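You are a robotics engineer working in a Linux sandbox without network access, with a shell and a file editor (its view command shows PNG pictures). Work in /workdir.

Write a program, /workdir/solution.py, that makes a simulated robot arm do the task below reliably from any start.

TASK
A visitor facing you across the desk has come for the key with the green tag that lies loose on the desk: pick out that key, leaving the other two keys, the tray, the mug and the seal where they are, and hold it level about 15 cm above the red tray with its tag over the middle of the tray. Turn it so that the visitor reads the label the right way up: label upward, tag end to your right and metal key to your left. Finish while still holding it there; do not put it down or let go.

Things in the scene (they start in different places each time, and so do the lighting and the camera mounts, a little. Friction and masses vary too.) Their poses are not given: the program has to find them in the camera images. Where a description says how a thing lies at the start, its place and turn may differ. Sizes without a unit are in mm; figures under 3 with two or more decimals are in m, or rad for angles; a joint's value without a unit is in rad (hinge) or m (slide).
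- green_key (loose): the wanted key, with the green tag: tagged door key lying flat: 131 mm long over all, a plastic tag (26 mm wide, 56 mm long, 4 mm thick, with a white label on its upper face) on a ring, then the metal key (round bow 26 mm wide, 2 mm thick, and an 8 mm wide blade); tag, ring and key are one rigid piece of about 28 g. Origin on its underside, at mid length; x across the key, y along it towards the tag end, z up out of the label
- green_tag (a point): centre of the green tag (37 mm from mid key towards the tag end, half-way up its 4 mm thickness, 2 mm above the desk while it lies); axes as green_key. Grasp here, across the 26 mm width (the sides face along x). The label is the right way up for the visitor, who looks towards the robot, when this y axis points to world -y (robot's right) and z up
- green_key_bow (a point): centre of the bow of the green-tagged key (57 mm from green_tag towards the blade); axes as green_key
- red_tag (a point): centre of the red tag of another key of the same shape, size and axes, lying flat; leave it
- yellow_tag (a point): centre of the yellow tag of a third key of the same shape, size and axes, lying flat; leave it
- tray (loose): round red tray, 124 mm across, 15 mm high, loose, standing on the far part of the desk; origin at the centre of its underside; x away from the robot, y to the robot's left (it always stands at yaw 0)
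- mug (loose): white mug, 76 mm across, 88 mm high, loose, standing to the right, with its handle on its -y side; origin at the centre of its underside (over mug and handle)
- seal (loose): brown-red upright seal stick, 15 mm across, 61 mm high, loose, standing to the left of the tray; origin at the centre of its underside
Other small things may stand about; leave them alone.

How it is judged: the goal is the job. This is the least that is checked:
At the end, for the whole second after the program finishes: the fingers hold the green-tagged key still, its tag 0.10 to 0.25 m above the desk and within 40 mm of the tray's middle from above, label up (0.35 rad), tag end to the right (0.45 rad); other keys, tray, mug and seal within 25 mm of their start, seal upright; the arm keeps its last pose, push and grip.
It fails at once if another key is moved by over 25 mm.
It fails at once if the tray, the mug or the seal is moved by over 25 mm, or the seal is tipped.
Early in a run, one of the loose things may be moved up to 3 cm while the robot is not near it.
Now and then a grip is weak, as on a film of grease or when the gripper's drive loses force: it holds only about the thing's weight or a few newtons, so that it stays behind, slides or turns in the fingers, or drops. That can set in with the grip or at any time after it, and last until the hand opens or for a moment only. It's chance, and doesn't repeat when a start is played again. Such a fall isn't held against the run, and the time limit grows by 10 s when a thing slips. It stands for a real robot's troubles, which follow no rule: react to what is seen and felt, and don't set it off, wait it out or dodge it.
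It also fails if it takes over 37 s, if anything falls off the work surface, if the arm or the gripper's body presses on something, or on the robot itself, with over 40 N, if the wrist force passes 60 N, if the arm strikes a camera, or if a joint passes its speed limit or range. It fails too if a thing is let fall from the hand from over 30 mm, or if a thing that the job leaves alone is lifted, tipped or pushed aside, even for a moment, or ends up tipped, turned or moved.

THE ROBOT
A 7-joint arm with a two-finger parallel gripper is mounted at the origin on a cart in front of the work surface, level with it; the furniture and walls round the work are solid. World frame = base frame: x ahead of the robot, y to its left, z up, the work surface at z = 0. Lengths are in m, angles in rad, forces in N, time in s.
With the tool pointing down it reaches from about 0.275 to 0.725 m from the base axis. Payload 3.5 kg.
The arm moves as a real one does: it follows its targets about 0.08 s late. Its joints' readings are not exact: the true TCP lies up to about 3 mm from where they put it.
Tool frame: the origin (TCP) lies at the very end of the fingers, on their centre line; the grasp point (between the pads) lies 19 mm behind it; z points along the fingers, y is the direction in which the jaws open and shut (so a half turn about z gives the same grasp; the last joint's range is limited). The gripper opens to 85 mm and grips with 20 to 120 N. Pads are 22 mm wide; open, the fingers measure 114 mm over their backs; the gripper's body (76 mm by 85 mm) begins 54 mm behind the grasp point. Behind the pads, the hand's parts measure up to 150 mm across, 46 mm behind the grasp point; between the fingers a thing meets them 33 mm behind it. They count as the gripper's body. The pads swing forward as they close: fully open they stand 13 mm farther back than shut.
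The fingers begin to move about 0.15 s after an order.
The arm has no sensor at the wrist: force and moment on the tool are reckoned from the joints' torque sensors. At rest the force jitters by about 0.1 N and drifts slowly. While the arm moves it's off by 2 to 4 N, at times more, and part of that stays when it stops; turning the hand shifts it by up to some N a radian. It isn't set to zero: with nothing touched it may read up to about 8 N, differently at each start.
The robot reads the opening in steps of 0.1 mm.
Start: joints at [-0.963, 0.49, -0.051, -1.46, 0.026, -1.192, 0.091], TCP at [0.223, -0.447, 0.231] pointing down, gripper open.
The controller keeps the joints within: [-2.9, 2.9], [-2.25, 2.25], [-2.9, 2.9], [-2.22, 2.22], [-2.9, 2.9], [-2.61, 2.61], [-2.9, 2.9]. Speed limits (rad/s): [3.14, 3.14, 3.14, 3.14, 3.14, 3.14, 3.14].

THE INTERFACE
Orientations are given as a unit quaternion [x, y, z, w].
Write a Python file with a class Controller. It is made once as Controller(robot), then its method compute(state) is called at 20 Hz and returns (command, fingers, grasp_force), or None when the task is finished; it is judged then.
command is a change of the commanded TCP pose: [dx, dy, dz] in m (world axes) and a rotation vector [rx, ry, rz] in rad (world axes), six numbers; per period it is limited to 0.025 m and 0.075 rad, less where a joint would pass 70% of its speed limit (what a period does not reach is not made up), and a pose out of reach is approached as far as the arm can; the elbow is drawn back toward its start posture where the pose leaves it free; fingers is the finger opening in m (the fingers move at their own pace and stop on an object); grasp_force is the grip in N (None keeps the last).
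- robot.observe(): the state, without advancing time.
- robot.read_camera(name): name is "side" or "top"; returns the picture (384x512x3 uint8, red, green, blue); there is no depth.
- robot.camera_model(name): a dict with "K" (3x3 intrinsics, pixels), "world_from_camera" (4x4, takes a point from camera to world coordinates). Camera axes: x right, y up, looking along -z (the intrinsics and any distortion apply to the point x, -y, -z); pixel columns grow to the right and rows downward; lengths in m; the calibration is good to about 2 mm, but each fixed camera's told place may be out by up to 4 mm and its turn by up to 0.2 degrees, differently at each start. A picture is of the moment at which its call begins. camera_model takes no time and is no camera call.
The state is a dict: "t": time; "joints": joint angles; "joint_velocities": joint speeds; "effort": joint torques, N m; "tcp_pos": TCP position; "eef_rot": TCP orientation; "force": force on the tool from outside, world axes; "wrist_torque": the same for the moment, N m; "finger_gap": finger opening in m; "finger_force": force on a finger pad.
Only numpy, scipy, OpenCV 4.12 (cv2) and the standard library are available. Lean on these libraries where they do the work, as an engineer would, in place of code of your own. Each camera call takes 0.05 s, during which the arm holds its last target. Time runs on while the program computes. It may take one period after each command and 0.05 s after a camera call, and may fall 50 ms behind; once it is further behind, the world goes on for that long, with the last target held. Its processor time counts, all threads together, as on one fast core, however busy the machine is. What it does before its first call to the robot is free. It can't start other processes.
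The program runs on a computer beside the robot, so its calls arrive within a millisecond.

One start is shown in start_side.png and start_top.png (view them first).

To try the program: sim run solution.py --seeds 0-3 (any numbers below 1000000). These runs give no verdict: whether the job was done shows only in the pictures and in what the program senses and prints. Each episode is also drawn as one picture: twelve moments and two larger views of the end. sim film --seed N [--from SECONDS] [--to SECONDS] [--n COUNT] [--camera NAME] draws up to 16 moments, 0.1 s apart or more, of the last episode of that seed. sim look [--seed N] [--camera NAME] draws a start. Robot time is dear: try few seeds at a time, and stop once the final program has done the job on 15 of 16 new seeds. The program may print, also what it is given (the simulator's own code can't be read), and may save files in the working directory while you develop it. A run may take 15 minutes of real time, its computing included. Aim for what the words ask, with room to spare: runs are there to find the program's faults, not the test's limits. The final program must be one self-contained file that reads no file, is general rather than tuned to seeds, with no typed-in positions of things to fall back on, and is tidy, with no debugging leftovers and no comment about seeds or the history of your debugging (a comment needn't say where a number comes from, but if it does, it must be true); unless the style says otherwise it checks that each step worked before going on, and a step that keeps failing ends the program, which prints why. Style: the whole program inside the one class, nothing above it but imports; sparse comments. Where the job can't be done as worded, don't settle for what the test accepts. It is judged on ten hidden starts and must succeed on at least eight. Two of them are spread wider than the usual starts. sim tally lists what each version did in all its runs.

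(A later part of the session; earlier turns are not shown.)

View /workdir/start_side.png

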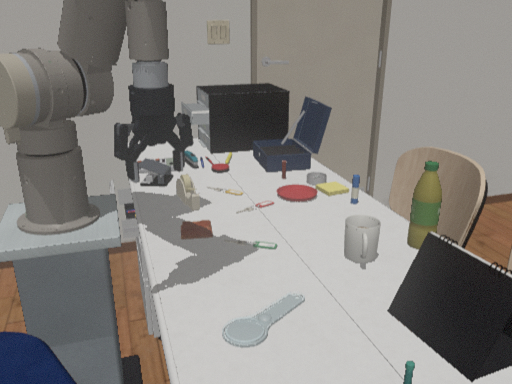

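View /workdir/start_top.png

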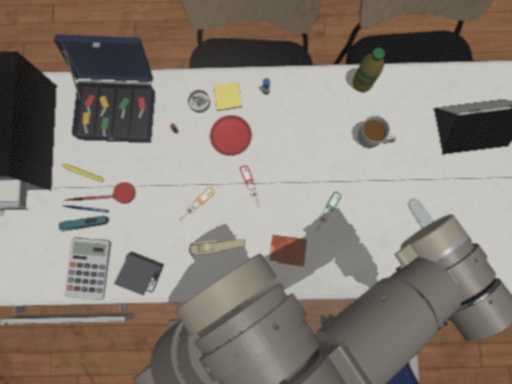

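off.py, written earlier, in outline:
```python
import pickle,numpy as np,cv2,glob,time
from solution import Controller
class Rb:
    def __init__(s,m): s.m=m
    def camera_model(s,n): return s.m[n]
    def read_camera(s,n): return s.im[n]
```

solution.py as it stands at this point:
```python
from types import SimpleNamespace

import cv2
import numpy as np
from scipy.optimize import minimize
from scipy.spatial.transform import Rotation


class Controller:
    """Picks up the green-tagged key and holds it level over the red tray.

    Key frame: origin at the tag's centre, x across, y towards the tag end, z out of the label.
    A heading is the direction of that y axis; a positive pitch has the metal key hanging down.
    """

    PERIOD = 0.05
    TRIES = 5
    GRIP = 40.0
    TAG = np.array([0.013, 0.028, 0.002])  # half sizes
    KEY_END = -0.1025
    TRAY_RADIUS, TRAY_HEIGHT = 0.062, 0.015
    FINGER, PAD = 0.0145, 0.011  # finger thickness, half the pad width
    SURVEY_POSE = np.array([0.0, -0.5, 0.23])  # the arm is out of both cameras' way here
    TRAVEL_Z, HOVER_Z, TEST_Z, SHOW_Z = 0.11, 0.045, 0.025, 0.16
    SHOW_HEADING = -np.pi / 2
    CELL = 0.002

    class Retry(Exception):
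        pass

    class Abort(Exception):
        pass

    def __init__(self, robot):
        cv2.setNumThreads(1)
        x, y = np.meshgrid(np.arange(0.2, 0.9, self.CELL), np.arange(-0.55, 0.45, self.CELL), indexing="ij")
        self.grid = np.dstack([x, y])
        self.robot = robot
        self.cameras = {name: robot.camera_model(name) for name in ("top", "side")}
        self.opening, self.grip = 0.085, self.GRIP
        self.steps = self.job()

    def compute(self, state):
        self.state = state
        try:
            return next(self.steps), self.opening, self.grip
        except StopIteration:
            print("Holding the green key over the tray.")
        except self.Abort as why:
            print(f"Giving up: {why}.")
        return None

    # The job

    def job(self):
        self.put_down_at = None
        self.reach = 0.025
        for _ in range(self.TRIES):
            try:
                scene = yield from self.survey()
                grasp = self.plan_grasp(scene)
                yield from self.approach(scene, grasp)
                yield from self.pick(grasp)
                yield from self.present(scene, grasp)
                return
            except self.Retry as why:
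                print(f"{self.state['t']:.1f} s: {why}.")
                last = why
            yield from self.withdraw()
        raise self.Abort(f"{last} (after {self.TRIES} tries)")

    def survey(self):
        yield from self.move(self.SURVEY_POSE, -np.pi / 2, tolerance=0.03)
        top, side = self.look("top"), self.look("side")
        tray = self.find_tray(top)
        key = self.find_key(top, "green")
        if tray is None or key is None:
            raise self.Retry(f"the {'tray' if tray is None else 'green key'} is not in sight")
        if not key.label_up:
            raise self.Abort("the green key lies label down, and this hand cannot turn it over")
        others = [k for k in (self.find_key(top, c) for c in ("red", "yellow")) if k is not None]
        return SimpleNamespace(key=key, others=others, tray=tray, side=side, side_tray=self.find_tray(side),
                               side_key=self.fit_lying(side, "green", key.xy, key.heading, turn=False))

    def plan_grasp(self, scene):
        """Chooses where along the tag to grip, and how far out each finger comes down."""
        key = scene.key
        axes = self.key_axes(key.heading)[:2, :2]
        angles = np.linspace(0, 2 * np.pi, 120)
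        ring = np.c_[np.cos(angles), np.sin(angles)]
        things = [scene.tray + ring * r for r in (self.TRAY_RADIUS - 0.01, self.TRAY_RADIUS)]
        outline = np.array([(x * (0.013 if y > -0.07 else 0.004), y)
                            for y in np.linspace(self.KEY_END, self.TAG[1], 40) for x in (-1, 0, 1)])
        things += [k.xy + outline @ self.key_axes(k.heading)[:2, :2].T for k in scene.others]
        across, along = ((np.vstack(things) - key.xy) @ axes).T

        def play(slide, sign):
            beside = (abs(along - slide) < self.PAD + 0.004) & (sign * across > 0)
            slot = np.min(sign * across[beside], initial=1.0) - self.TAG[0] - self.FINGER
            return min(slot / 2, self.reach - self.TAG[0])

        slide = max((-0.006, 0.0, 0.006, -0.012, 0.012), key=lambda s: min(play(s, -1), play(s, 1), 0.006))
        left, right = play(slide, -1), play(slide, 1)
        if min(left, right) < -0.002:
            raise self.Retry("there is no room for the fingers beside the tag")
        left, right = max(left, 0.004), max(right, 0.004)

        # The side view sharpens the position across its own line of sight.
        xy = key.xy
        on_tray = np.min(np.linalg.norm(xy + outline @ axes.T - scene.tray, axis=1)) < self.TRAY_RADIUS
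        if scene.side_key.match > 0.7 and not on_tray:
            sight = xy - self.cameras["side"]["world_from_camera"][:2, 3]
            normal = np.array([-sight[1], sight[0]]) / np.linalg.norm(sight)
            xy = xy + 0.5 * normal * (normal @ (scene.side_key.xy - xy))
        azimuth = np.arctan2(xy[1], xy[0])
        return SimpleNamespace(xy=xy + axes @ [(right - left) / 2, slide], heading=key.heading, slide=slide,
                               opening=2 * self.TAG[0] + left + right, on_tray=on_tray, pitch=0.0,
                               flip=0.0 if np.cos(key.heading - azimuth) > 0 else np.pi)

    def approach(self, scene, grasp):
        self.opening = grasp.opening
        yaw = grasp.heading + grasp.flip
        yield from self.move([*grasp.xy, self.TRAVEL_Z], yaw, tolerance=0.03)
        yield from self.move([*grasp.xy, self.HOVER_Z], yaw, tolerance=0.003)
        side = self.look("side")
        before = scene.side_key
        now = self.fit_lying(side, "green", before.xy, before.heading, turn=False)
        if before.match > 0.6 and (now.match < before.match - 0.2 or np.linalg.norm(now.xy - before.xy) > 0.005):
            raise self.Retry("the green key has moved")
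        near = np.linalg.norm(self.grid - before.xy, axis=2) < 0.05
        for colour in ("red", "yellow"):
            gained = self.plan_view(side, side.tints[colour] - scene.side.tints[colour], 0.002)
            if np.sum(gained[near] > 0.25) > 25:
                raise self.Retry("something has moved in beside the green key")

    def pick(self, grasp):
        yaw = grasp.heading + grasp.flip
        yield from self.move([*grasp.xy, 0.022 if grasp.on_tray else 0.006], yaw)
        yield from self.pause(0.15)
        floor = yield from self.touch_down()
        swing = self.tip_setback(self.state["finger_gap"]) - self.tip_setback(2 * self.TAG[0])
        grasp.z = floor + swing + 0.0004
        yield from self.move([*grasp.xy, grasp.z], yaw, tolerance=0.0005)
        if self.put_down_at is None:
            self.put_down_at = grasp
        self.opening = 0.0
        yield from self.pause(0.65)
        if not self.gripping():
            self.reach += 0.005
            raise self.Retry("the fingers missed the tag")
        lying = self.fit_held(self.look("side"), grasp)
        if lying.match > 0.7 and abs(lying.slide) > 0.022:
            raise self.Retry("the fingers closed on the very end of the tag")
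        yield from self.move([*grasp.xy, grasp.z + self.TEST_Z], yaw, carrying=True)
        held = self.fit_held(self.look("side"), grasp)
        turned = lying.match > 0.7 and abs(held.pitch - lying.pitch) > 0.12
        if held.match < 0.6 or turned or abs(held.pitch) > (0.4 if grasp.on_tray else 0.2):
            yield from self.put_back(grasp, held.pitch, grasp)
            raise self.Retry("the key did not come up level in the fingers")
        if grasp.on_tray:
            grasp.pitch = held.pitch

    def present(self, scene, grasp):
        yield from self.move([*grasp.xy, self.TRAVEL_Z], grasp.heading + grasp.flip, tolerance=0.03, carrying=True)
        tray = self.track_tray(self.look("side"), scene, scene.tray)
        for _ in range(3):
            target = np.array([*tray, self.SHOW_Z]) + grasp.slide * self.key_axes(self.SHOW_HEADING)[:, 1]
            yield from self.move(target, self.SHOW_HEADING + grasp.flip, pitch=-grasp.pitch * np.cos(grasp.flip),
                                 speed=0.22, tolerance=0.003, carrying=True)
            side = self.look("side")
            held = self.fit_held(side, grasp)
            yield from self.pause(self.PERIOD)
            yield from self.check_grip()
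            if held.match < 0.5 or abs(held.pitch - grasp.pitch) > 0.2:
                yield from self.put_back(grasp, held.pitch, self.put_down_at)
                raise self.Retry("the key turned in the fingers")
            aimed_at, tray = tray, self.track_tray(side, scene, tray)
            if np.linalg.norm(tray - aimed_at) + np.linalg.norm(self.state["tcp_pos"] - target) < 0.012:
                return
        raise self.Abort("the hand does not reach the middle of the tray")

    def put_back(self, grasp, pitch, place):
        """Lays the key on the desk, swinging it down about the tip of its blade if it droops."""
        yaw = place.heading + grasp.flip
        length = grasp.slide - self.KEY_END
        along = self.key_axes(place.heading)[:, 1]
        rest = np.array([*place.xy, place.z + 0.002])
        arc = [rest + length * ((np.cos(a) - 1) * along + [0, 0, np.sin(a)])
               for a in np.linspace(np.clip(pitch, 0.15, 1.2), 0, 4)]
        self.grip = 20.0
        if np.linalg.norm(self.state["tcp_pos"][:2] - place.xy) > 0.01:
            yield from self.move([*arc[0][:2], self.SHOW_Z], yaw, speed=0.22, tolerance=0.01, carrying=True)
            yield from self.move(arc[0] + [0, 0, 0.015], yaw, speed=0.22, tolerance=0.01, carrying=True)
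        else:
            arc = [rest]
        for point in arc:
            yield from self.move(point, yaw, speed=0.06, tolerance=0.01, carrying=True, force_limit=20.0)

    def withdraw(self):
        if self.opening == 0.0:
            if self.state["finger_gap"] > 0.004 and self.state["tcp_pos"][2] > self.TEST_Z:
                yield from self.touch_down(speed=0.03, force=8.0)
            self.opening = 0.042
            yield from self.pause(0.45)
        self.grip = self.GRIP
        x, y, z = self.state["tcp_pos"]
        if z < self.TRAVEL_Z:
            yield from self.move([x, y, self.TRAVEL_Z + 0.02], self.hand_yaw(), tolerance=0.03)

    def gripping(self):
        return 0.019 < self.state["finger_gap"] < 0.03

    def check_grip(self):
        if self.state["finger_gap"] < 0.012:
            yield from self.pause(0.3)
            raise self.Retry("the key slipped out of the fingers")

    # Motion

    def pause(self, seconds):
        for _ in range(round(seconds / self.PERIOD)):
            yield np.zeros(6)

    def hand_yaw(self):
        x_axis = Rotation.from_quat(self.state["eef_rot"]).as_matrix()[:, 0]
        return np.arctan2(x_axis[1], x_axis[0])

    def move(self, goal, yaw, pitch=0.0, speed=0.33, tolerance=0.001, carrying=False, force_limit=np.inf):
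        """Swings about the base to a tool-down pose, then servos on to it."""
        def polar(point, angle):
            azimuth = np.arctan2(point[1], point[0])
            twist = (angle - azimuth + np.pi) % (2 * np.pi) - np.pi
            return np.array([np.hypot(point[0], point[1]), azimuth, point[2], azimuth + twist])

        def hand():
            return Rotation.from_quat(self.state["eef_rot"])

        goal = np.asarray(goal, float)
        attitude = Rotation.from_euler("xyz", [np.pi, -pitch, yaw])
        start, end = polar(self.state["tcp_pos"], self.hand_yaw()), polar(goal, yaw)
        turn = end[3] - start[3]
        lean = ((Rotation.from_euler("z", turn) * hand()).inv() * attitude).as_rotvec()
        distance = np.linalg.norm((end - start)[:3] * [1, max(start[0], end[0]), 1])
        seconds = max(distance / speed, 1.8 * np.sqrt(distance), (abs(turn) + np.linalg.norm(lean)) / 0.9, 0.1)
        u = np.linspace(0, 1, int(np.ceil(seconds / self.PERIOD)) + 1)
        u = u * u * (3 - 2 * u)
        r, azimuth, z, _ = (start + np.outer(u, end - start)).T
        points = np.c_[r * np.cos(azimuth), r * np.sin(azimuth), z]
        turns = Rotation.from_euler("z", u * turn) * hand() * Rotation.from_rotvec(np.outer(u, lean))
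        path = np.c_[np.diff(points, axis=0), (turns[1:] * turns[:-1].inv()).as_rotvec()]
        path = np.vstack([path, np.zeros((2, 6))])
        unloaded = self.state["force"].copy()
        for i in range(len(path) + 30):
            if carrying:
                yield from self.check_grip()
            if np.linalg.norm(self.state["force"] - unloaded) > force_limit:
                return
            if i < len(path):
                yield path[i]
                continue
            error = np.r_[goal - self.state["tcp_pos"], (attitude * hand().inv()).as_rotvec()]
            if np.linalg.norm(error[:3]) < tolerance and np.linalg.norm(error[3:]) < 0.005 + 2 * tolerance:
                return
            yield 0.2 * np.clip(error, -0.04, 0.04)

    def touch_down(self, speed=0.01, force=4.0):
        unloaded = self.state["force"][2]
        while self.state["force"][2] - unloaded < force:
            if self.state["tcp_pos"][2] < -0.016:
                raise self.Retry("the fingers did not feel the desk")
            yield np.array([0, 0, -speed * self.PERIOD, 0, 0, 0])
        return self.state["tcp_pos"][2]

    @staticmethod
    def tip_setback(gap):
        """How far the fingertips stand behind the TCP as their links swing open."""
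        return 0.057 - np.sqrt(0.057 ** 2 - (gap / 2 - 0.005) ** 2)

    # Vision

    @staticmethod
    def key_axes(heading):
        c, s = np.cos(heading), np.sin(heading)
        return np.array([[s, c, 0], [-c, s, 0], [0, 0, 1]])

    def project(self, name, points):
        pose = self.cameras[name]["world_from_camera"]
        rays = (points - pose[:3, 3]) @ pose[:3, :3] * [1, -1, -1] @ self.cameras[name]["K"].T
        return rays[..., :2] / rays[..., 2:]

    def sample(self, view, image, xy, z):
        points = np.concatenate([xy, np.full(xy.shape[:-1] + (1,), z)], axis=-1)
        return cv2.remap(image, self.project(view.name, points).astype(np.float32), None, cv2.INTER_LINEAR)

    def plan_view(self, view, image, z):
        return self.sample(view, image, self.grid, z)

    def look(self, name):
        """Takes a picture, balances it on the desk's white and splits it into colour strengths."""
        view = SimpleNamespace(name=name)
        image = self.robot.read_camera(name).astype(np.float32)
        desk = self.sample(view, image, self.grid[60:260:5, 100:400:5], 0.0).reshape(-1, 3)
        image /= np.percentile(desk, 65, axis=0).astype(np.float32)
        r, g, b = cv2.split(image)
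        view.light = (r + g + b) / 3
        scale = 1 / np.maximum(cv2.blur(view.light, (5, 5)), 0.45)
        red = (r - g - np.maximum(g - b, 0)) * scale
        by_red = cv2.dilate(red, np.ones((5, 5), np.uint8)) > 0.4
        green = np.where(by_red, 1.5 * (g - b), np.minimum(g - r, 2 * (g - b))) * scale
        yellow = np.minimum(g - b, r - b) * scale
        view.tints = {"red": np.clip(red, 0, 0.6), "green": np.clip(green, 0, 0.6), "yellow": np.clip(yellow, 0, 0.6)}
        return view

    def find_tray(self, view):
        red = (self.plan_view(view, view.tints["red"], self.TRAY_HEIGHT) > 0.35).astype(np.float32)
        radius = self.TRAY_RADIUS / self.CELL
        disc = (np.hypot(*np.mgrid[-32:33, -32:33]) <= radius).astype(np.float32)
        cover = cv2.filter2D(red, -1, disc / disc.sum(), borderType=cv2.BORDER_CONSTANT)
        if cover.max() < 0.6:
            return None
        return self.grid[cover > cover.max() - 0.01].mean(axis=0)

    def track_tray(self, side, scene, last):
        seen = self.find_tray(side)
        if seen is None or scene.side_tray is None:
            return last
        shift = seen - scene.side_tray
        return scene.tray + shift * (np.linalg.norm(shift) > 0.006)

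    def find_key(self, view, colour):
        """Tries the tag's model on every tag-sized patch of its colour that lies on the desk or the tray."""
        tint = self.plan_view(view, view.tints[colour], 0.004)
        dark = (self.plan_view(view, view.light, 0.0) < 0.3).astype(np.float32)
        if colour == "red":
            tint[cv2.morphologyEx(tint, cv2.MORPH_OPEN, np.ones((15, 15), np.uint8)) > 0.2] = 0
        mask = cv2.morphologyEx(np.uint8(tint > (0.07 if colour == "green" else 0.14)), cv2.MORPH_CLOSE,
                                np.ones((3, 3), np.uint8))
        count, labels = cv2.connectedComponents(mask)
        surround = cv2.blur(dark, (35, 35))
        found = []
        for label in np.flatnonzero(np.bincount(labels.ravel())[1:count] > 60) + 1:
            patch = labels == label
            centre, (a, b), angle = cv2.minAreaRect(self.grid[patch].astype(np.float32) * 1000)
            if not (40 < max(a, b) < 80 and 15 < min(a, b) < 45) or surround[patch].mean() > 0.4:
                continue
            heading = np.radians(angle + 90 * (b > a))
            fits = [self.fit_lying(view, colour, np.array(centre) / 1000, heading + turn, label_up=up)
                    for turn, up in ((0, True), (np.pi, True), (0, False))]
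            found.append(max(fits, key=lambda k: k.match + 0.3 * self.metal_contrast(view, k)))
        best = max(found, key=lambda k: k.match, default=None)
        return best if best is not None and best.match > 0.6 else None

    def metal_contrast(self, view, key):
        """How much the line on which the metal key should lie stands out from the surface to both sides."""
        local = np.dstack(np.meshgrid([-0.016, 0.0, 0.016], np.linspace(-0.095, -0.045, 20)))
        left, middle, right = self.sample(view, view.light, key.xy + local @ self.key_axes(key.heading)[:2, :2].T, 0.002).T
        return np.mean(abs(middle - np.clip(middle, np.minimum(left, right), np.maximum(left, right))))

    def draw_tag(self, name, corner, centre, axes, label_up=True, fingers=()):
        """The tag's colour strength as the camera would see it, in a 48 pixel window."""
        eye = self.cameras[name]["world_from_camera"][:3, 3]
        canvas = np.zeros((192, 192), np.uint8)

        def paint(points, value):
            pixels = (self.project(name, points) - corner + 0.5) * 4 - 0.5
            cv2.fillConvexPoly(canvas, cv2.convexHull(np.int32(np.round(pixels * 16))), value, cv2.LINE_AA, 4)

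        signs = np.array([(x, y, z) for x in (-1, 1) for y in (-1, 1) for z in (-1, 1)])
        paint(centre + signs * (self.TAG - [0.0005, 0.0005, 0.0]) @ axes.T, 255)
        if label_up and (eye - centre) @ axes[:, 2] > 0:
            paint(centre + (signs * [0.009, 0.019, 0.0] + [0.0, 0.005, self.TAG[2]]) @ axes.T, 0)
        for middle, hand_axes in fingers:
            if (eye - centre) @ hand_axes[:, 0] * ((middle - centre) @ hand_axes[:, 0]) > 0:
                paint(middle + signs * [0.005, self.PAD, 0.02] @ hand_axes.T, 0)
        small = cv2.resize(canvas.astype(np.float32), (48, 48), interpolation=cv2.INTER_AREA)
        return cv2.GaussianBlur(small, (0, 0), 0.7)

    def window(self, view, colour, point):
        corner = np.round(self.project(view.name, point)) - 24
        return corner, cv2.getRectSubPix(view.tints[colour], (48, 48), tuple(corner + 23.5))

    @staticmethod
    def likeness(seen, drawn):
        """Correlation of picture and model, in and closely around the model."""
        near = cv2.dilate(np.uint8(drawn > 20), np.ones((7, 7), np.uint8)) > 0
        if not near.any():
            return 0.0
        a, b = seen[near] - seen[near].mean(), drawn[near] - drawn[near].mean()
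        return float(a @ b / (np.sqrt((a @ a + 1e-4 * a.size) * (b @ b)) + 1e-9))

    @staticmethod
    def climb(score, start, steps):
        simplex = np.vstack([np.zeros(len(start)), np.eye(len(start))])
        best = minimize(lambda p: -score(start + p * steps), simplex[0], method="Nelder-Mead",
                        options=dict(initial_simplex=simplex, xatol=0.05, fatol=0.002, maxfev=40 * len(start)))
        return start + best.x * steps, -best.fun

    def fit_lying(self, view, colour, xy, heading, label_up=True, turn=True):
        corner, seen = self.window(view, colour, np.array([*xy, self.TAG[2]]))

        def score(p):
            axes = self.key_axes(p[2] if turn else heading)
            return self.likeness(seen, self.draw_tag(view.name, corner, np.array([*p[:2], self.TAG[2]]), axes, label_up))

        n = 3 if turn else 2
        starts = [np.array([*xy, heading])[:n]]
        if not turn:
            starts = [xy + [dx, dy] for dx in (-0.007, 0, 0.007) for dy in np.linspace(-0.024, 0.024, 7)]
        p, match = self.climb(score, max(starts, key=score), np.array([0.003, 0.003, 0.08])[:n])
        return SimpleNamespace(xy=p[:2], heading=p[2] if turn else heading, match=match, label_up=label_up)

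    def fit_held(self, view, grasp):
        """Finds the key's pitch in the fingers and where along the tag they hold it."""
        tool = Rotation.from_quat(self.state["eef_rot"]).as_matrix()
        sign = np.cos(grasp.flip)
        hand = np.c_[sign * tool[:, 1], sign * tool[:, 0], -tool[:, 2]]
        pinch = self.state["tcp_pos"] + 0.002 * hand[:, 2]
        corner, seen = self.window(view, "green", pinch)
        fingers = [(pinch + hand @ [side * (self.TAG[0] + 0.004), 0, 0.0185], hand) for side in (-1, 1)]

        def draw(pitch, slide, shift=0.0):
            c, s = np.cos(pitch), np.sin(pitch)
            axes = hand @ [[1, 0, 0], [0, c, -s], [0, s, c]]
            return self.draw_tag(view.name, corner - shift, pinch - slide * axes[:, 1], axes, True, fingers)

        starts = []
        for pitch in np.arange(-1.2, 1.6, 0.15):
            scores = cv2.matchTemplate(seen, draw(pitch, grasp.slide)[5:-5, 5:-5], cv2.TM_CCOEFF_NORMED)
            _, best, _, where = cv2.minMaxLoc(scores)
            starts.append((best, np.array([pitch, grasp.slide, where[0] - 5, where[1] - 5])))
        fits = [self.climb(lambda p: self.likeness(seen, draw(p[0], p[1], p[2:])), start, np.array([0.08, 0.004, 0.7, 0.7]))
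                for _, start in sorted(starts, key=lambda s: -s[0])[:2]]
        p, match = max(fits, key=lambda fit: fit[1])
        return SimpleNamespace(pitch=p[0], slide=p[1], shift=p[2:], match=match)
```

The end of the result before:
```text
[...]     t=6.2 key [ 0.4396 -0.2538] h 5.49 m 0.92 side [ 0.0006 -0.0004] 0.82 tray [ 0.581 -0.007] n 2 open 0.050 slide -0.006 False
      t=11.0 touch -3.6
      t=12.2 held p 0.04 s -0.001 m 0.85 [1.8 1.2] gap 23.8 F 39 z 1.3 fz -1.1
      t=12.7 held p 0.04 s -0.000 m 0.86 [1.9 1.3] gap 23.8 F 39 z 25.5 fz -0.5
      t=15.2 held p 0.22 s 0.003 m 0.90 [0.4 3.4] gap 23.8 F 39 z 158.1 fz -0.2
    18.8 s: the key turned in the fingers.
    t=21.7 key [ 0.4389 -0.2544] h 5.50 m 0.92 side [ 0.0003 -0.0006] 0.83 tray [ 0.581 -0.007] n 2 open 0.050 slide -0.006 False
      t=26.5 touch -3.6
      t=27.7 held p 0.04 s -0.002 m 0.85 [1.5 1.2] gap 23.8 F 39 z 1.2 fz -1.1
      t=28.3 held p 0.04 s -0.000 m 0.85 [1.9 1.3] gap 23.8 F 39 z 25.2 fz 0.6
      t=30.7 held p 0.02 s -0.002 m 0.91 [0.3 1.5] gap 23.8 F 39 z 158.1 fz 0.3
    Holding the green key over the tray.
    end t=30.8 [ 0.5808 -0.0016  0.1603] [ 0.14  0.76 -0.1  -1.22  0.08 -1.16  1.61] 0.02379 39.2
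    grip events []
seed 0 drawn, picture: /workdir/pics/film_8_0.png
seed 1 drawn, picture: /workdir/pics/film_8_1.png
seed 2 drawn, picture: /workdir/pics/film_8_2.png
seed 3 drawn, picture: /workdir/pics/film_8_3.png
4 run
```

```bash
cd /workdir; cat > show.py <<'E'
import pickle,glob,sys,cv2,numpy as np
from off import *
def tiles(f):
    log,pics,m=pickle.load(open(f,'rb'));rb=Rb(m);c=Controller(rb);out=[]
    for n,im,st in pics:
        if n=='side' and st['finger_gap']<.03:
            rb.im={'side':im};v=c.look('side');co,w=c.window(v,'green',st['tcp_pos'])
            a=cv2.resize(cv2.getRectSubPix(im,(48,48),tuple(co+23.5)),None,fx=4,fy=4,interpolation=cv2.INTER_CUBIC)[...,::-1].copy()
            cv2.putText(a,'%.1f'%st['t'],(2,14),0,.5,(0,255,255))
            out.append(np.vstack([a,cv2.cvtColor(cv2.resize(np.uint8(w*420),None,fx=4,fy=4,interpolation=0),cv2.COLOR_GRAY2BGR)]))
    return out
if __name__=="__main__":
    fs=sorted(glob.glob('data/run_*'));T=[]
    for i in sys.argv[1:]:T+=tiles(fs[int(i)])
    while len(T)%8:T.append(T[0]*0)
    cv2.imwrite('m.png',np.vstack([np.hstack(T[i:i+8]) for i in range(0,len(T),8)]))
E
python3 show.py 0 1 2; sim film --seed 0 --from 14 --to 17.5 --n 12 --camera side
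```

View /workdir/m.png

View /workdir/pics/film_8_0.png

```text
picture: /workdir/pics/part_0_0.png
```

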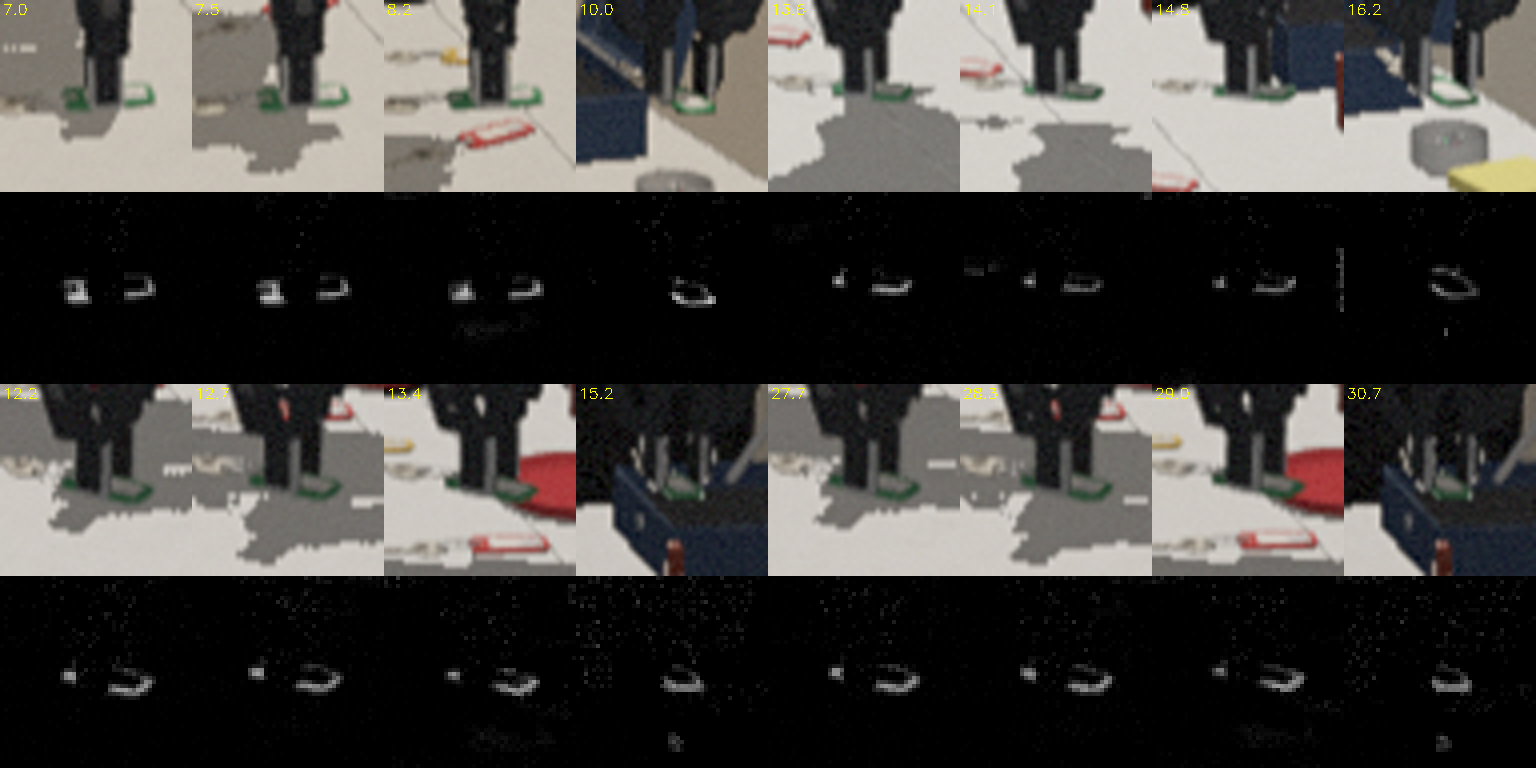

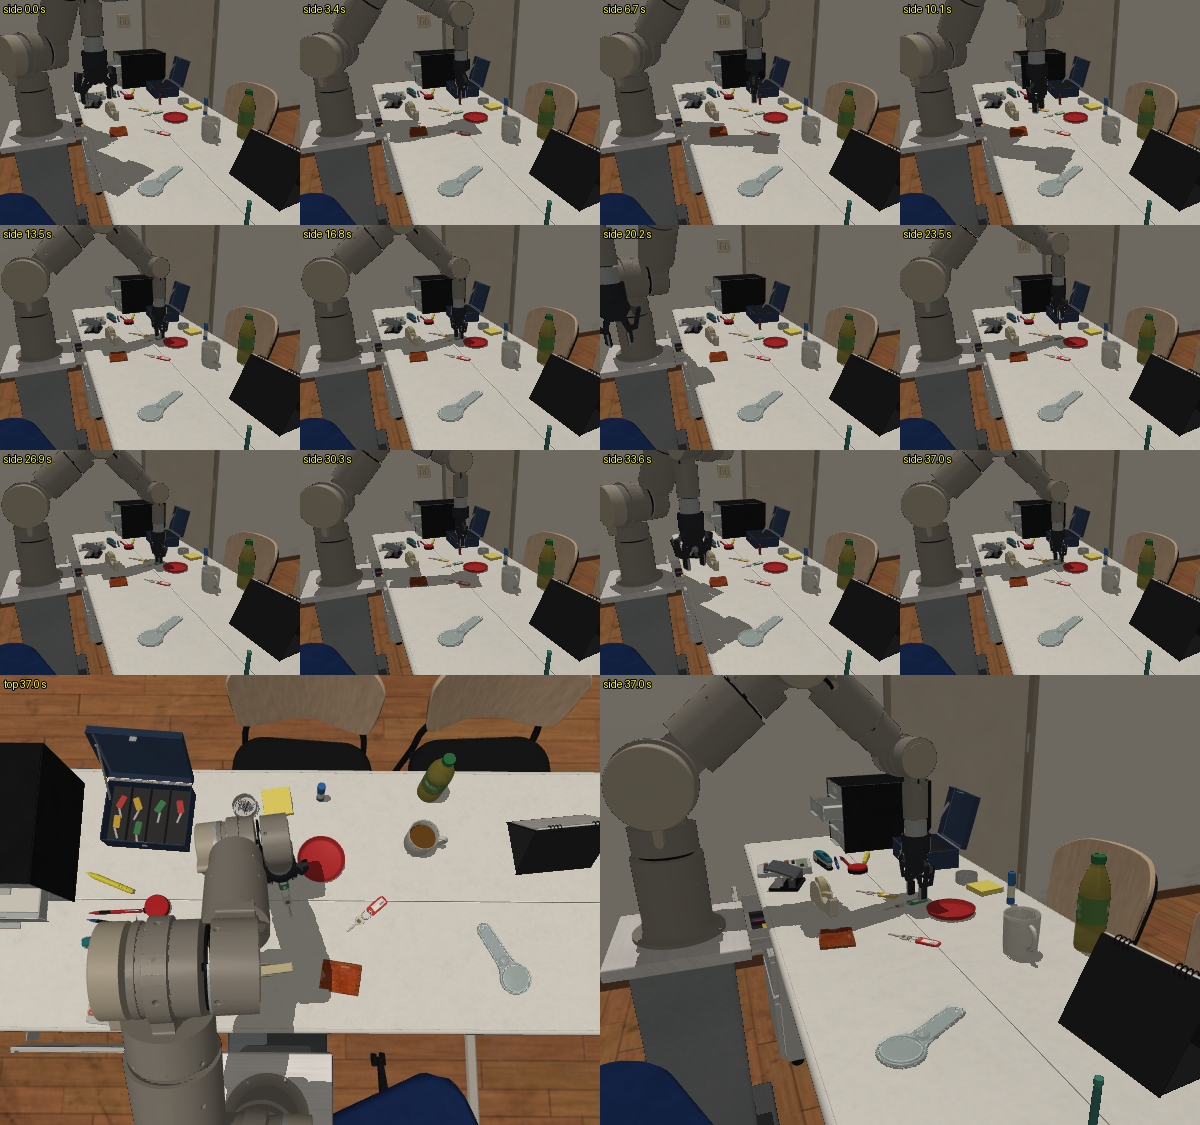

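```bash
cd /workdir; python3 - <<'E'
import pickle,glob,numpy as np
log,pics,m=pickle.load(open(sorted(glob.glob('data/run_*'))[0],'rb'))
for s,o in log:
    if 4.2<s['t']<7.2 and o: print('%.2f z %.2f cmd %.2f fz %.1f gap %.1f ff %.1f'%(s['t'],s['tcp_pos'][2]*1e3,o[0][2]*1e3,s['force'][2],s['finger_gap']*1e3,s['finger_force']))
E
```

```text
4.22 z 8.98 cmd 0.00 fz -2.8 gap 50.0 ff 0.0
4.28 z 5.36 cmd 0.00 fz -2.2 gap 50.0 ff 0.0
4.33 z 4.72 cmd 0.26 fz -1.7 gap 50.0 ff 0.0
4.38 z 5.58 cmd 0.08 fz -1.0 gap 50.0 ff 0.0
4.42 z 5.90 cmd 0.02 fz -1.8 gap 50.0 ff 0.0
4.47 z 6.37 cmd 0.00 fz -1.8 gap 50.0 ff 0.0
4.53 z 7.02 cmd 0.00 fz -1.9 gap 50.0 ff 0.0
4.58 z 7.33 cmd 0.00 fz -1.8 gap 50.0 ff 0.0
4.62 z 7.72 cmd -0.50 fz -1.4 gap 50.0 ff 0.0
4.67 z 8.10 cmd -0.50 fz -1.2 gap 50.0 ff 0.0
4.72 z 8.31 cmd -0.50 fz -1.4 gap 50.0 ff 0.0
4.78 z 8.14 cmd -0.50 fz -0.7 gap 50.0 ff 0.0
4.83 z 7.39 cmd -0.50 fz -0.7 gap 50.0 ff 0.0
4.88 z 6.53 cmd -0.50 fz -0.4 gap 50.0 ff 0.0
4.92 z 5.73 cmd -0.50 fz -0.7 gap 50.0 ff 0.0
4.97 z 5.02 cmd -0.50 fz -0.8 gap 50.0 ff 0.0
5.03 z 4.42 cmd -0.50 fz -0.6 gap 50.0 ff 0.0
5.08 z 3.87 cmd -0.50 fz -0.6 gap 50.0 ff 0.0
5.12 z 3.33 cmd -0.50 fz -0.0 gap 50.0 ff 0.0
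5.17 z 2.81 cmd -0.50 fz 0.1 gap 50.0 ff 0.0
5.22 z 2.29 cmd -0.50 fz 0.1 gap 50.0 ff 0.0
5.28 z 1.78 cmd -0.50 fz -0.1 gap 50.0 ff 0.0
5.33 z 1.26 cmd -0.50 fz 0.1 gap 50.0 ff 0.0
5.38 z 0.75 cmd -0.50 fz 0.1 gap 50.0 ff 0.0
5.42 z 0.25 cmd -0.50 fz 0.2 gap 50.0 ff 0.0
5.47 z -0.25 cmd -0.50 fz 0.0 gap 50.0 ff 0.0
5.53 z -0.76 cmd -0.50 fz 0.1 gap 50.0 ff 0.0
5.58 z -1.26 cmd -0.50 fz 0.1 gap 50.0 ff 0.0
5.62 z -1.76 cmd -0.50 fz -0.1 gap 50.0 ff 0.0
5.67 z -2.27 cmd -0.50 fz -0.2 gap 50.0 ff 0.0
5.72 z -2.76 cmd -0.50 fz -0.1 gap 50.0 ff 0.0
5.78 z -3.27 cmd -0.50 fz 0.0 gap 50.0 ff 0.0
5.83 z -3.53 cmd 0.90 fz 9.4 gap 50.0 ff 4.8
5.88 z -3.58 cmd 1.67 fz 15.8 gap 50.0 ff 8.0
5.92 z -3.53 cmd 0.90 fz 8.5 gap 50.0 ff 4.3
5.97 z -3.43 cmd 0.00 fz -0.0 gap 50.0 ff 0.2
6.03 z -3.01 cmd 0.00 fz -1.1 gap 50.0 ff 0.0
6.08 z -2.24 cmd 0.43 fz -0.2 gap 50.0 ff 0.0
6.12 z -1.93 cmd 0.37 fz -0.9 gap 50.0 ff 0.0
6.17 z -1.73 cmd 0.33 fz -1.1 gap 50.0 ff 0.0
6.22 z -1.19 cmd 0.23 fz -1.0 gap 50.0 ff 0.0
6.28 z -0.60 cmd 0.11 fz -1.2 gap 50.0 ff 0.0
6.33 z -0.09 cmd 0.00 fz -1.2 gap 50.0 ff 0.0
6.38 z 0.28 cmd 0.00 fz -1.3 gap 50.0 ff 0.0
6.42 z 0.43 cmd 0.00 fz -1.2 gap 50.0 ff 0.0
6.47 z 0.56 cmd 0.00 fz -1.5 gap 50.0 ff 0.0
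6.53 z 0.78 cmd 0.00 fz -1.4 gap 44.1 ff 0.0
6.58 z 0.94 cmd 0.00 fz -1.5 gap 36.8 ff 0.0
6.62 z 1.12 cmd 0.00 fz -1.2 gap 29.2 ff 0.0
6.67 z 1.52 cmd 0.00 fz -0.8 gap 23.8 ff 39.2
6.72 z 1.53 cmd 0.00 fz 0.3 gap 23.7 ff 39.3
6.78 z 1.54 cmd 0.00 fz -0.9 gap 23.7 ff 39.2
6.83 z 1.50 cmd 0.00 fz 2.8 gap 23.7 ff 39.6
6.88 z 1.47 cmd 0.00 fz 4.4 gap 23.7 ff 39.9
6.92 z 1.44 cmd 0.00 fz 6.6 gap 23.7 ff 40.3
6.97 z 1.43 cmd 1.74 fz 7.5 gap 23.7 ff 40.5
7.08 z 1.44 cmd 4.35 fz 6.3 gap 23.7 ff 40.4
7.12 z 1.52 cmd 5.66 fz 0.4 gap 23.7 ff 39.5
7.17 z 2.47 cmd 5.66 fz -3.8 gap 23.7 ff 39.1
```

```bash
cd /workdir; python3 - <<'E'
s=open('solution.py').read()
a=s.index("    def pick(self");b=s.index("    def put_back")
s=s[:a]+'''    def pick(self, grasp):
        yaw = grasp.heading + grasp.flip
        yield from self.move([*grasp.xy, 0.022 if grasp.on_tray else 0.006], yaw, tolerance=0.002)
        yield from self.pause(0.15)
        floor = yield from self.touch_down()
        grasp.z = floor + self.tip_setback(self.state["finger_gap"]) - self.tip_setback(2 * self.TAG[0])
        if self.put_down_at is None:
            self.put_down_at = grasp

        # The tips swing down as they close; the extra takes back the push of the touch.
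        for _ in range(2):
            yield np.array([0, 0, (grasp.z - floor + 0.0012) / 2, 0, 0, 0])
        for _ in range(12):
            if self.state["tcp_pos"][2] < grasp.z - 0.0008:
                yield np.zeros(6)
        self.opening = 0.0
        yield from self.pause(0.5)
        if not 0.019 < self.state["finger_gap"] < 0.03:
            self.reach += 0.005
            raise self.Retry("the fingers missed the tag")
        grasp.seen = self.fit_held(self.look("side", frames=3), grasp)
        if grasp.seen.match > 0.7 and abs(grasp.seen.slide) > 0.022:
            raise self.Retry("the fingers closed on the very end of the tag")

        yield from self.move([*grasp.xy, grasp.z + self.TEST_Z], yaw, tolerance=0.003, carrying=True)
        held = self.fit_held(self.look("side", frames=2), grasp)
        if held.match < 0.5 or abs(held.pitch - grasp.seen.pitch) > 0.12:
            yield from self.put_back(grasp, held.pitch, grasp)
            raise self.Retry("the key did not come up level in the fingers")
        if grasp.on_tray:
            grasp.pitch = held.pitch

    def present(self, scene, grasp):
        yield from self.move([*grasp.xy, self.TRAVEL_Z], grasp.heading + grasp.flip, tolerance=0.03, carrying=True)
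        tray = self.track_tray(self.look("side"), scene, scene.tray)
        for _ in range(3):
            target = np.array([*tray, self.SHOW_Z]) + grasp.slide * self.key_axes(self.SHOW_HEADING)[:, 1]
            yield from self.move(target, self.SHOW_HEADING + grasp.flip, pitch=-grasp.pitch * np.cos(grasp.flip),
                                 speed=0.22, tolerance=0.003, carrying=True)
            side = self.look("side", frames=3)
            held = self.fit_held(side, grasp)
            yield from self.pause(self.PERIOD)
            yield from self.check_grip()
            if held.match < 0.5 or abs(held.pitch - grasp.pitch) > 0.2:
                yield from self.put_back(grasp, held.pitch, self.put_down_at)
                raise self.Retry("the key turned in the fingers")
            aimed_at, tray = tray, self.track_tray(side, scene, tray)
            if np.linalg.norm(tray - aimed_at) + np.linalg.norm(self.state["tcp_pos"] - target) < 0.012:
                return
        raise self.Abort("the hand does not reach the middle of the tray")

'''+s[b:]
s=s.replace("place.z + 0.002","place.z + 0.006")
s=s.replace('''            if self.state["finger_gap"] > 0.004 and self.state["tcp_pos"][2] > self.TEST_Z:
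                yield from self.touch_down(speed=0.03, force=8.0)
''','')
s=s.replace('''tolerance=0.01, carrying=True, force_limit=20.0)
''','''tolerance=0.01, carrying=True, force_limit=15.0)
        yield from self.touch_down()
''')
s=s.replace('''    def gripping(self):
        return 0.019 < self.state["finger_gap"] < 0.03

''','')
s=s.replace("on_tray=on_tray, pitch=0.0,","on_tray=on_tray, pitch=0.0, seen=None,")
s=s.replace('def look(self, name):','def look(self, name, frames=1):').replace("self.robot.read_camera(name).astype(np.float32)","np.mean([self.robot.read_camera(name) for _ in range(frames)], axis=0, dtype=np.float32)")
a=s.index("        starts = []\n        for pitch")
s=s[:a]+'''        # Pitch, slide and the camera's pixel offset stay as last known unless the picture says otherwise.
        if grasp.seen is None:
            expected, spread = np.array([0.0, grasp.slide, 0.0, 0.0]), np.array([0.3, 0.02, 4.0, 3.0])
        else:
            expected = np.array([grasp.seen.pitch, grasp.seen.slide, *grasp.seen.shift])
            spread = np.array([0.2, 0.008, 2.0, 0.7])

        def match(p):
            return self.likeness(seen, draw(p[0], p[1], p[2:]))

        def score(p):
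            return match(p) - 0.03 * np.minimum(((p - expected) / spread) ** 2, [2, 4, 20, 20]).sum()

        if grasp.seen is None:
            starts = [expected + [0, 0, du, dv] for du in range(-4, 5, 2) for dv in range(-3, 4)]
        else:
            starts = [expected + [pitch, slide, 0, 0] for pitch in np.arange(-1.2, 1.7, 0.2) for slide in (0, 0.012)]
        fits = [self.climb(score, start, np.array([0.08, 0.004, 0.7, 0.7]))
                for start in [expected] + sorted(starts, key=score)[-2:]]
        p, _ = max(fits, key=lambda fit: fit[1])
        return SimpleNamespace(pitch=p[0], slide=p[1], shift=p[2:], match=match(p))
'''
open('solution.py','w').write(s)
w=open('wrap.txt').read().replace("if o is None:","if o is None or (st['t']>36 and not s.inj and not setattr(s,'inj',1)):")
open('wrap.txt','w').write(w)
E
cat > rep.py <<'E'
import sys
from off import *
from types import SimpleNamespace as NS
log,im,m=pickle.load(open('exp2.pkl','rb'));rb=Rb(m);c=Controller(rb);g=NS(flip=0.,slide=-.036,seen=None)
for n in ['closed','high','end','w10','w16','w17','w18','w20']:
    rb.im,c.state=im[n];t=time.time();h=c.fit_held(c.look('side'),g);g.seen=g.seen or h;print(n,'%.2f %.3f %.2f'%(h.pitch,h.slide,h.match),h.shift,round(time.time()-t,2))
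for f in sorted(glob.glob('data/run_*')):
    log,pics,m=pickle.load(open(f,'rb'));rb=Rb(m);c=Controller(rb);print(f)
    for n,im,st in pics:
        if n=='side' and st['finger_gap']<.03:
            if st['tcp_pos'][2]<.01:g=NS(flip=0.,slide=-.006,seen=None)
            rb.im={'side':im};c.state=st;h=c.fit_held(c.look('side'),g);g.seen=g.seen or h;print('  %.1f %.2f %.3f %.2f'%(st['t'],h.pitch,h.slide,h.match),h.shift)
E
python3 rep.py; cat solution.py wrap.txt > dev.py; sim run dev.py --seeds 0
```

```text
closed -0.03 -0.035 0.90 [0.9969 0.1977] 0.05
high -0.04 -0.035 0.92 [1.2598 0.0765] 0.05
end -0.01 -0.031 0.82 [1.2412 0.1057] 0.04
w10 -0.02 -0.033 0.86 [0.8919 0.2289] 0.04
w16 -0.08 -0.033 0.84 [0.9908 0.169 ] 0.04
w17 -0.17 -0.031 0.82 [1.281  0.0421] 0.04
w18 -0.78 -0.029 0.81 [ 1.9161 -0.0437] 0.04
w20 0.73 -0.035 0.11 [0.7496 0.1885] 0.04
data/run_1799213977962.pkl
  7.0 0.05 -0.003 0.88 [2.1377 0.8234]
  7.5 0.04 -0.003 0.88 [2.2808 0.926 ]
  8.2 0.05 -0.004 0.84 [1.9642 0.9916]
  10.0 0.05 -0.004 0.85 [1.211  0.8014]
data/run_1799213984445.pkl
  13.6 0.01 -0.003 0.82 [ 0.5587 -1.4046]
  14.1 0.04 -0.002 0.77 [ 0.7651 -1.4278]
  14.8 0.04 -0.002 0.83 [ 0.4411 -1.35  ]
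  16.2 0.02 -0.004 0.84 [-0.4586 -1.3967]
data/run_1799213991893.pkl
  12.2 0.04 -0.001 0.85 [1.8475 1.2172]
  12.7 0.04 -0.000 0.86 [1.8723 1.2794]
  13.4 0.02 -0.001 0.82 [1.6216 1.2721]
  15.2 0.01 -0.001 0.89 [0.535  1.4335]
  27.7 0.04 -0.002 0.85 [1.4939 1.1825]
  28.3 0.04 -0.001 0.85 [1.8358 1.2273]
  29.0 0.03 -0.001 0.83 [1.4894 1.2907]
  30.7 0.02 -0.002 0.91 [0.3231 1.4128]
seed 0: ran (20.0 s, 0.3 s of it while the program computed)
  peaks (forces smoothed over 0.04 s; joint_speed as a share of its limit): {'wrist_N': 9.63, 'joint_speed': 0.37}
  printed:
    t=1.0 key [ 0.5936 -0.0192] h 0.21 m 0.91 side [-0.0051 -0.0004] 0.82 tray [ 0.6418 -0.1322] n 2 open 0.050 slide -0.006 False
    4.8 s: the green key has moved.
    t=8.4 key [ 0.5962 -0.0363] h 0.21 m 0.91 side [-0.0039 -0.0003] 0.85 tray [ 0.6418 -0.1322] n 2 open 0.046 slide -0.006 False
      t=14.1 touch -3.0
      t=14.9 held p 0.02 s -0.003 m 0.84 [-0.5  0.2] gap 24.0 F 39 z 0.7 fz -5.4
      t=15.4 held p 0.06 s -0.001 m 0.82 [-0.1  0.3] gap 24.0 F 39 z 26.5 fz -4.5
      t=18.5 held p 0.02 s 0.001 m 0.90 [-0.4  0.1] gap 24.0 F 39 z 157.9 fz -4.8
    Holding the green key over the tray.
    end t=18.7 [ 0.6417 -0.1261  0.1602] [-0.09  0.93 -0.05 -0.88  0.04 -1.33  1.44] 0.02405 39.2
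    grip events []
seed 0 drawn, picture: /workdir/pics/film_9_0.png
1 run
```

```bash
cd /workdir; sim run dev.py --seeds 4-11 | grep -v drawn
```

```text
seed 4: ran (11.41 s, 0.11 s of it while the program computed)
  peaks (forces smoothed over 0.04 s; joint_speed as a share of its limit): {'wrist_N': 11.58, 'joint_speed': 0.37}
  printed:
    t=1.0 key [ 0.483  -0.1765] h 5.50 m 0.93 side [ 0.0033 -0.0015] 0.85 tray [0.624 0.109] n 2 open 0.042 slide -0.012 False
      t=5.8 touch -2.3
      t=6.6 held p 0.00 s -0.012 m 0.90 [-0.1 -0. ] gap 24.2 F 39 z 0.1 fz -0.7
      t=7.2 held p -0.01 s -0.011 m 0.88 [-0.1  0. ] gap 24.2 F 39 z 26.2 fz -1.8
      t=9.9 held p 0.04 s -0.011 m 0.92 [-0.2 -0.1] gap 24.2 F 39 z 157.9 fz -1.4
    Holding the green key over the tray.
    end t=10.1 [0.632  0.1211 0.1607] [ 0.27  0.87  0.02 -0.97 -0.01 -1.3   1.85] 0.024179999999999997 39.3
    grip events []
seed 5: ran (11.22 s, 0.12 s of it while the program computed)
  peaks (forces smoothed over 0.04 s; joint_speed as a share of its limit): {'wrist_N': 8.28, 'joint_speed': 0.38}
  printed:
    t=1.0 key [ 0.5777 -0.0493] h 5.26 m 0.91 side [0.002  0.0106] 0.83 tray [ 0.6638 -0.1297] n 2 open 0.050 slide -0.006 False
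      t=6.6 touch -3.5
      t=7.3 held p -0.01 s -0.007 m 0.82 [-1.2 -2. ] gap 24.2 F 39 z -0.0 fz -1.0
      t=7.9 held p -0.04 s -0.008 m 0.87 [-1.4 -2. ] gap 24.2 F 39 z 26.9 fz -1.5
      t=9.7 held p 0.04 s -0.006 m 0.83 [-0.7 -2.1] gap 24.2 F 39 z 159.0 fz -0.8
    Holding the green key over the tray.
    end t=9.9 [ 0.6637 -0.1233  0.1613] [-0.14  0.94  0.12 -0.82 -0.1  -1.39  1.51] 0.024179999999999997 39.2
    grip events []
seed 6: ran (19.01 s, 0.31 s of it while the program computed)
  peaks (forces smoothed over 0.04 s; joint_speed as a share of its limit): {'wrist_N': 10.2, 'joint_speed': 0.35}
  printed:
    t=1.0 key [0.5111 0.0837] h 5.72 m 0.92 side [0.0049 0.0087] 0.84 tray [0.6236 0.032 ] n 2 open 0.050 slide -0.006 False
    4.7 s: the green key has moved.
    t=8.3 key [0.5346 0.0811] h 5.71 m 0.92 side [0.0046 0.0086] 0.88 tray [0.6236 0.032 ] n 2 open 0.050 slide -0.006 False
      t=14.0 touch -3.5
      t=14.7 held p 0.06 s -0.002 m 0.86 [ 1.5 -1. ] gap 24.0 F 39 z 0.3 fz 0.8
      t=15.3 held p 0.05 s -0.001 m 0.85 [ 1.8 -1. ] gap 24.0 F 39 z 26.1 fz -0.1
      t=17.5 held p 0.01 s 0.001 m 0.93 [ 1.2 -1.2] gap 24.0 F 39 z 157.5 fz -0.0
    Holding the green key over the tray.
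    end t=17.7 [0.6234 0.0379 0.1605] [ 0.17  0.85 -0.05 -1.04  0.04 -1.26  1.7 ] 0.02405 39.2
    grip events []
seed 7: ran (18.64 s, 0.24 s of it while the program computed)
  peaks (forces smoothed over 0.04 s; joint_speed as a share of its limit): {'wrist_N': 9.53, 'joint_speed': 0.36}
  printed:
    t=1.0 key [ 0.5487 -0.0568] h 0.11 m 0.91 side [-0.0045  0.0032] 0.82 tray [ 0.6164 -0.205 ] n 2 open 0.050 slide -0.006 False
    4.4 s: the green key has moved.
    t=7.7 key [ 0.5346 -0.0644] h 0.10 m 0.91 side [-0.0041  0.0035] 0.83 tray [ 0.6162 -0.2047] n 2 open 0.050 slide -0.006 False
      t=12.9 touch -3.6
      t=13.6 held p 0.01 s -0.003 m 0.81 [-1.  -0.2] gap 23.9 F 39 z 0.8 fz 1.3
      t=14.2 held p 0.03 s -0.003 m 0.82 [-1. -0.] gap 23.9 F 39 z 26.2 fz 1.5
      t=17.1 held p 0.04 s 0.001 m 0.91 [-0.9 -0.3] gap 23.9 F 39 z 158.1 fz -0.8
    Holding the green key over the tray.
    end t=17.3 [ 0.6163 -0.1988  0.1607] [-0.2   0.92 -0.07 -0.91  0.06 -1.32  1.31] 0.023919999999999997 39.2
    grip events []
seed 8: ran (17.35 s, 0.2 s of it while the program computed)
  peaks (forces smoothed over 0.04 s; joint_speed as a share of its limit): {'wrist_N': 11.28, 'joint_speed': 0.48}
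  printed:
    t=1.0 key [ 0.5291 -0.2758] h 5.95 m 0.91 side [ 0.0017 -0.0044] 0.86 tray [ 0.6023 -0.1163] n 2 open 0.050 slide -0.006 False
    4.0 s: the green key has moved.
    t=6.8 key [ 0.5445 -0.273 ] h 5.94 m 0.91 side [ 0.0019 -0.0031] 0.84 tray [ 0.6023 -0.1163] n 2 open 0.050 slide -0.006 False
      t=11.8 touch -3.7
      t=12.8 held p 0.03 s -0.003 m 0.83 [1.6 0.7] gap 24.2 F 39 z -0.0 fz 2.6
      t=13.4 held p 0.06 s -0.002 m 0.84 [1.7 0.8] gap 24.2 F 39 z 26.3 fz 1.7
      t=15.8 held p 0.02 s 0.000 m 0.86 [1.5 0.5] gap 24.2 F 39 z 158.2 fz 2.7
    Holding the green key over the tray.
    end t=16.1 [ 0.6024 -0.1102  0.16  ] [-0.05  0.83 -0.08 -1.09  0.06 -1.22  1.44] 0.024179999999999997 39.2
    grip events []
seed 9: ran (19.13 s, 0.23 s of it while the program computed)
  peaks (forces smoothed over 0.04 s; joint_speed as a share of its limit): {'wrist_N': 8.59, 'joint_speed': 0.33}
  printed:
    t=1.0 key [0.5406 0.0122] h 0.10 m 0.92 side [-0.0087  0.0056] 0.85 tray [ 0.5883 -0.1217] n 2 open 0.045 slide -0.006 False
    4.5 s: the green key has moved.
    t=7.9 key [0.5593 0.0199] h 0.11 m 0.91 side [-0.0092  0.0054] 0.83 tray [ 0.5882 -0.1213] n 2 open 0.047 slide -0.006 False
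      t=13.4 touch -3.1
      t=14.2 held p 0.04 s -0.003 m 0.81 [-1.7 -0.6] gap 24.0 F 39 z 0.8 fz -3.2
      t=14.7 held p 0.03 s -0.004 m 0.76 [-2.  -0.6] gap 24.0 F 39 z 26.3 fz -0.5
      t=17.6 held p 0.01 s -0.001 m 0.89 [-1.4 -0.6] gap 24.0 F 39 z 157.4 fz -1.5
    Holding the green key over the tray.
    end t=17.8 [ 0.5877 -0.1152  0.1597] [-0.03  0.82 -0.16 -1.12  0.13 -1.21  1.39] 0.02405 39.2
    grip events []
seed 10: ran (11.02 s, 0.17 s of it while the program computed)
  peaks (forces smoothed over 0.04 s; joint_speed as a share of its limit): {'wrist_N': 14.18, 'joint_speed': 0.52}
  printed:
    t=1.0 key [ 0.4683 -0.1902] h 5.91 m 0.92 side [-0.      0.0085] 0.88 tray [ 0.6234 -0.051 ] n 2 open 0.046 slide -0.006 False
      t=5.8 touch -2.8
      t=6.6 held p 0.06 s -0.004 m 0.82 [-0.2 -1.5] gap 24.2 F 39 z 0.4 fz 3.2
      t=7.1 held p 0.06 s -0.004 m 0.84 [-0.4 -1.4] gap 24.2 F 39 z 26.5 fz 3.6
      t=9.5 held p 0.03 s -0.003 m 0.92 [-0.5 -1.6] gap 24.2 F 39 z 157.6 fz 1.0
    Holding the green key over the tray.
    end t=9.7 [ 0.6232 -0.0455  0.1609] [ 0.05  0.86 -0.09 -1.02  0.07 -1.26  1.55] 0.024179999999999997 39.1
    grip events []
seed 11: ran (11.08 s, 0.13 s of it while the program computed)
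  peaks (forces smoothed over 0.04 s; joint_speed as a share of its limit): {'wrist_N': 11.32, 'joint_speed': 0.52}
  printed:
    t=1.0 key [ 0.489 -0.367] h 5.71 m 0.92 side [0.0085 0.0089] 0.89 tray [ 0.6478 -0.2482] n 2 open 0.050 slide -0.006 False
      t=5.8 touch -3.7
      t=6.7 held p 0.05 s -0.005 m 0.85 [ 0.8 -1.7] gap 24.2 F 39 z -0.0 fz -2.0
      t=7.3 held p 0.03 s -0.005 m 0.84 [ 0.8 -1.8] gap 24.2 F 39 z 26.3 fz -2.1
      t=9.6 held p 0.04 s -0.002 m 0.91 [ 0.2 -1.9] gap 24.2 F 39 z 158.6 fz -1.9
    Holding the green key over the tray.
    end t=9.8 [ 0.6476 -0.2423  0.1607] [-0.32  1.    0.13 -0.7  -0.11 -1.45  1.34] 0.024179999999999997 39.2
    grip events []
8 run
```

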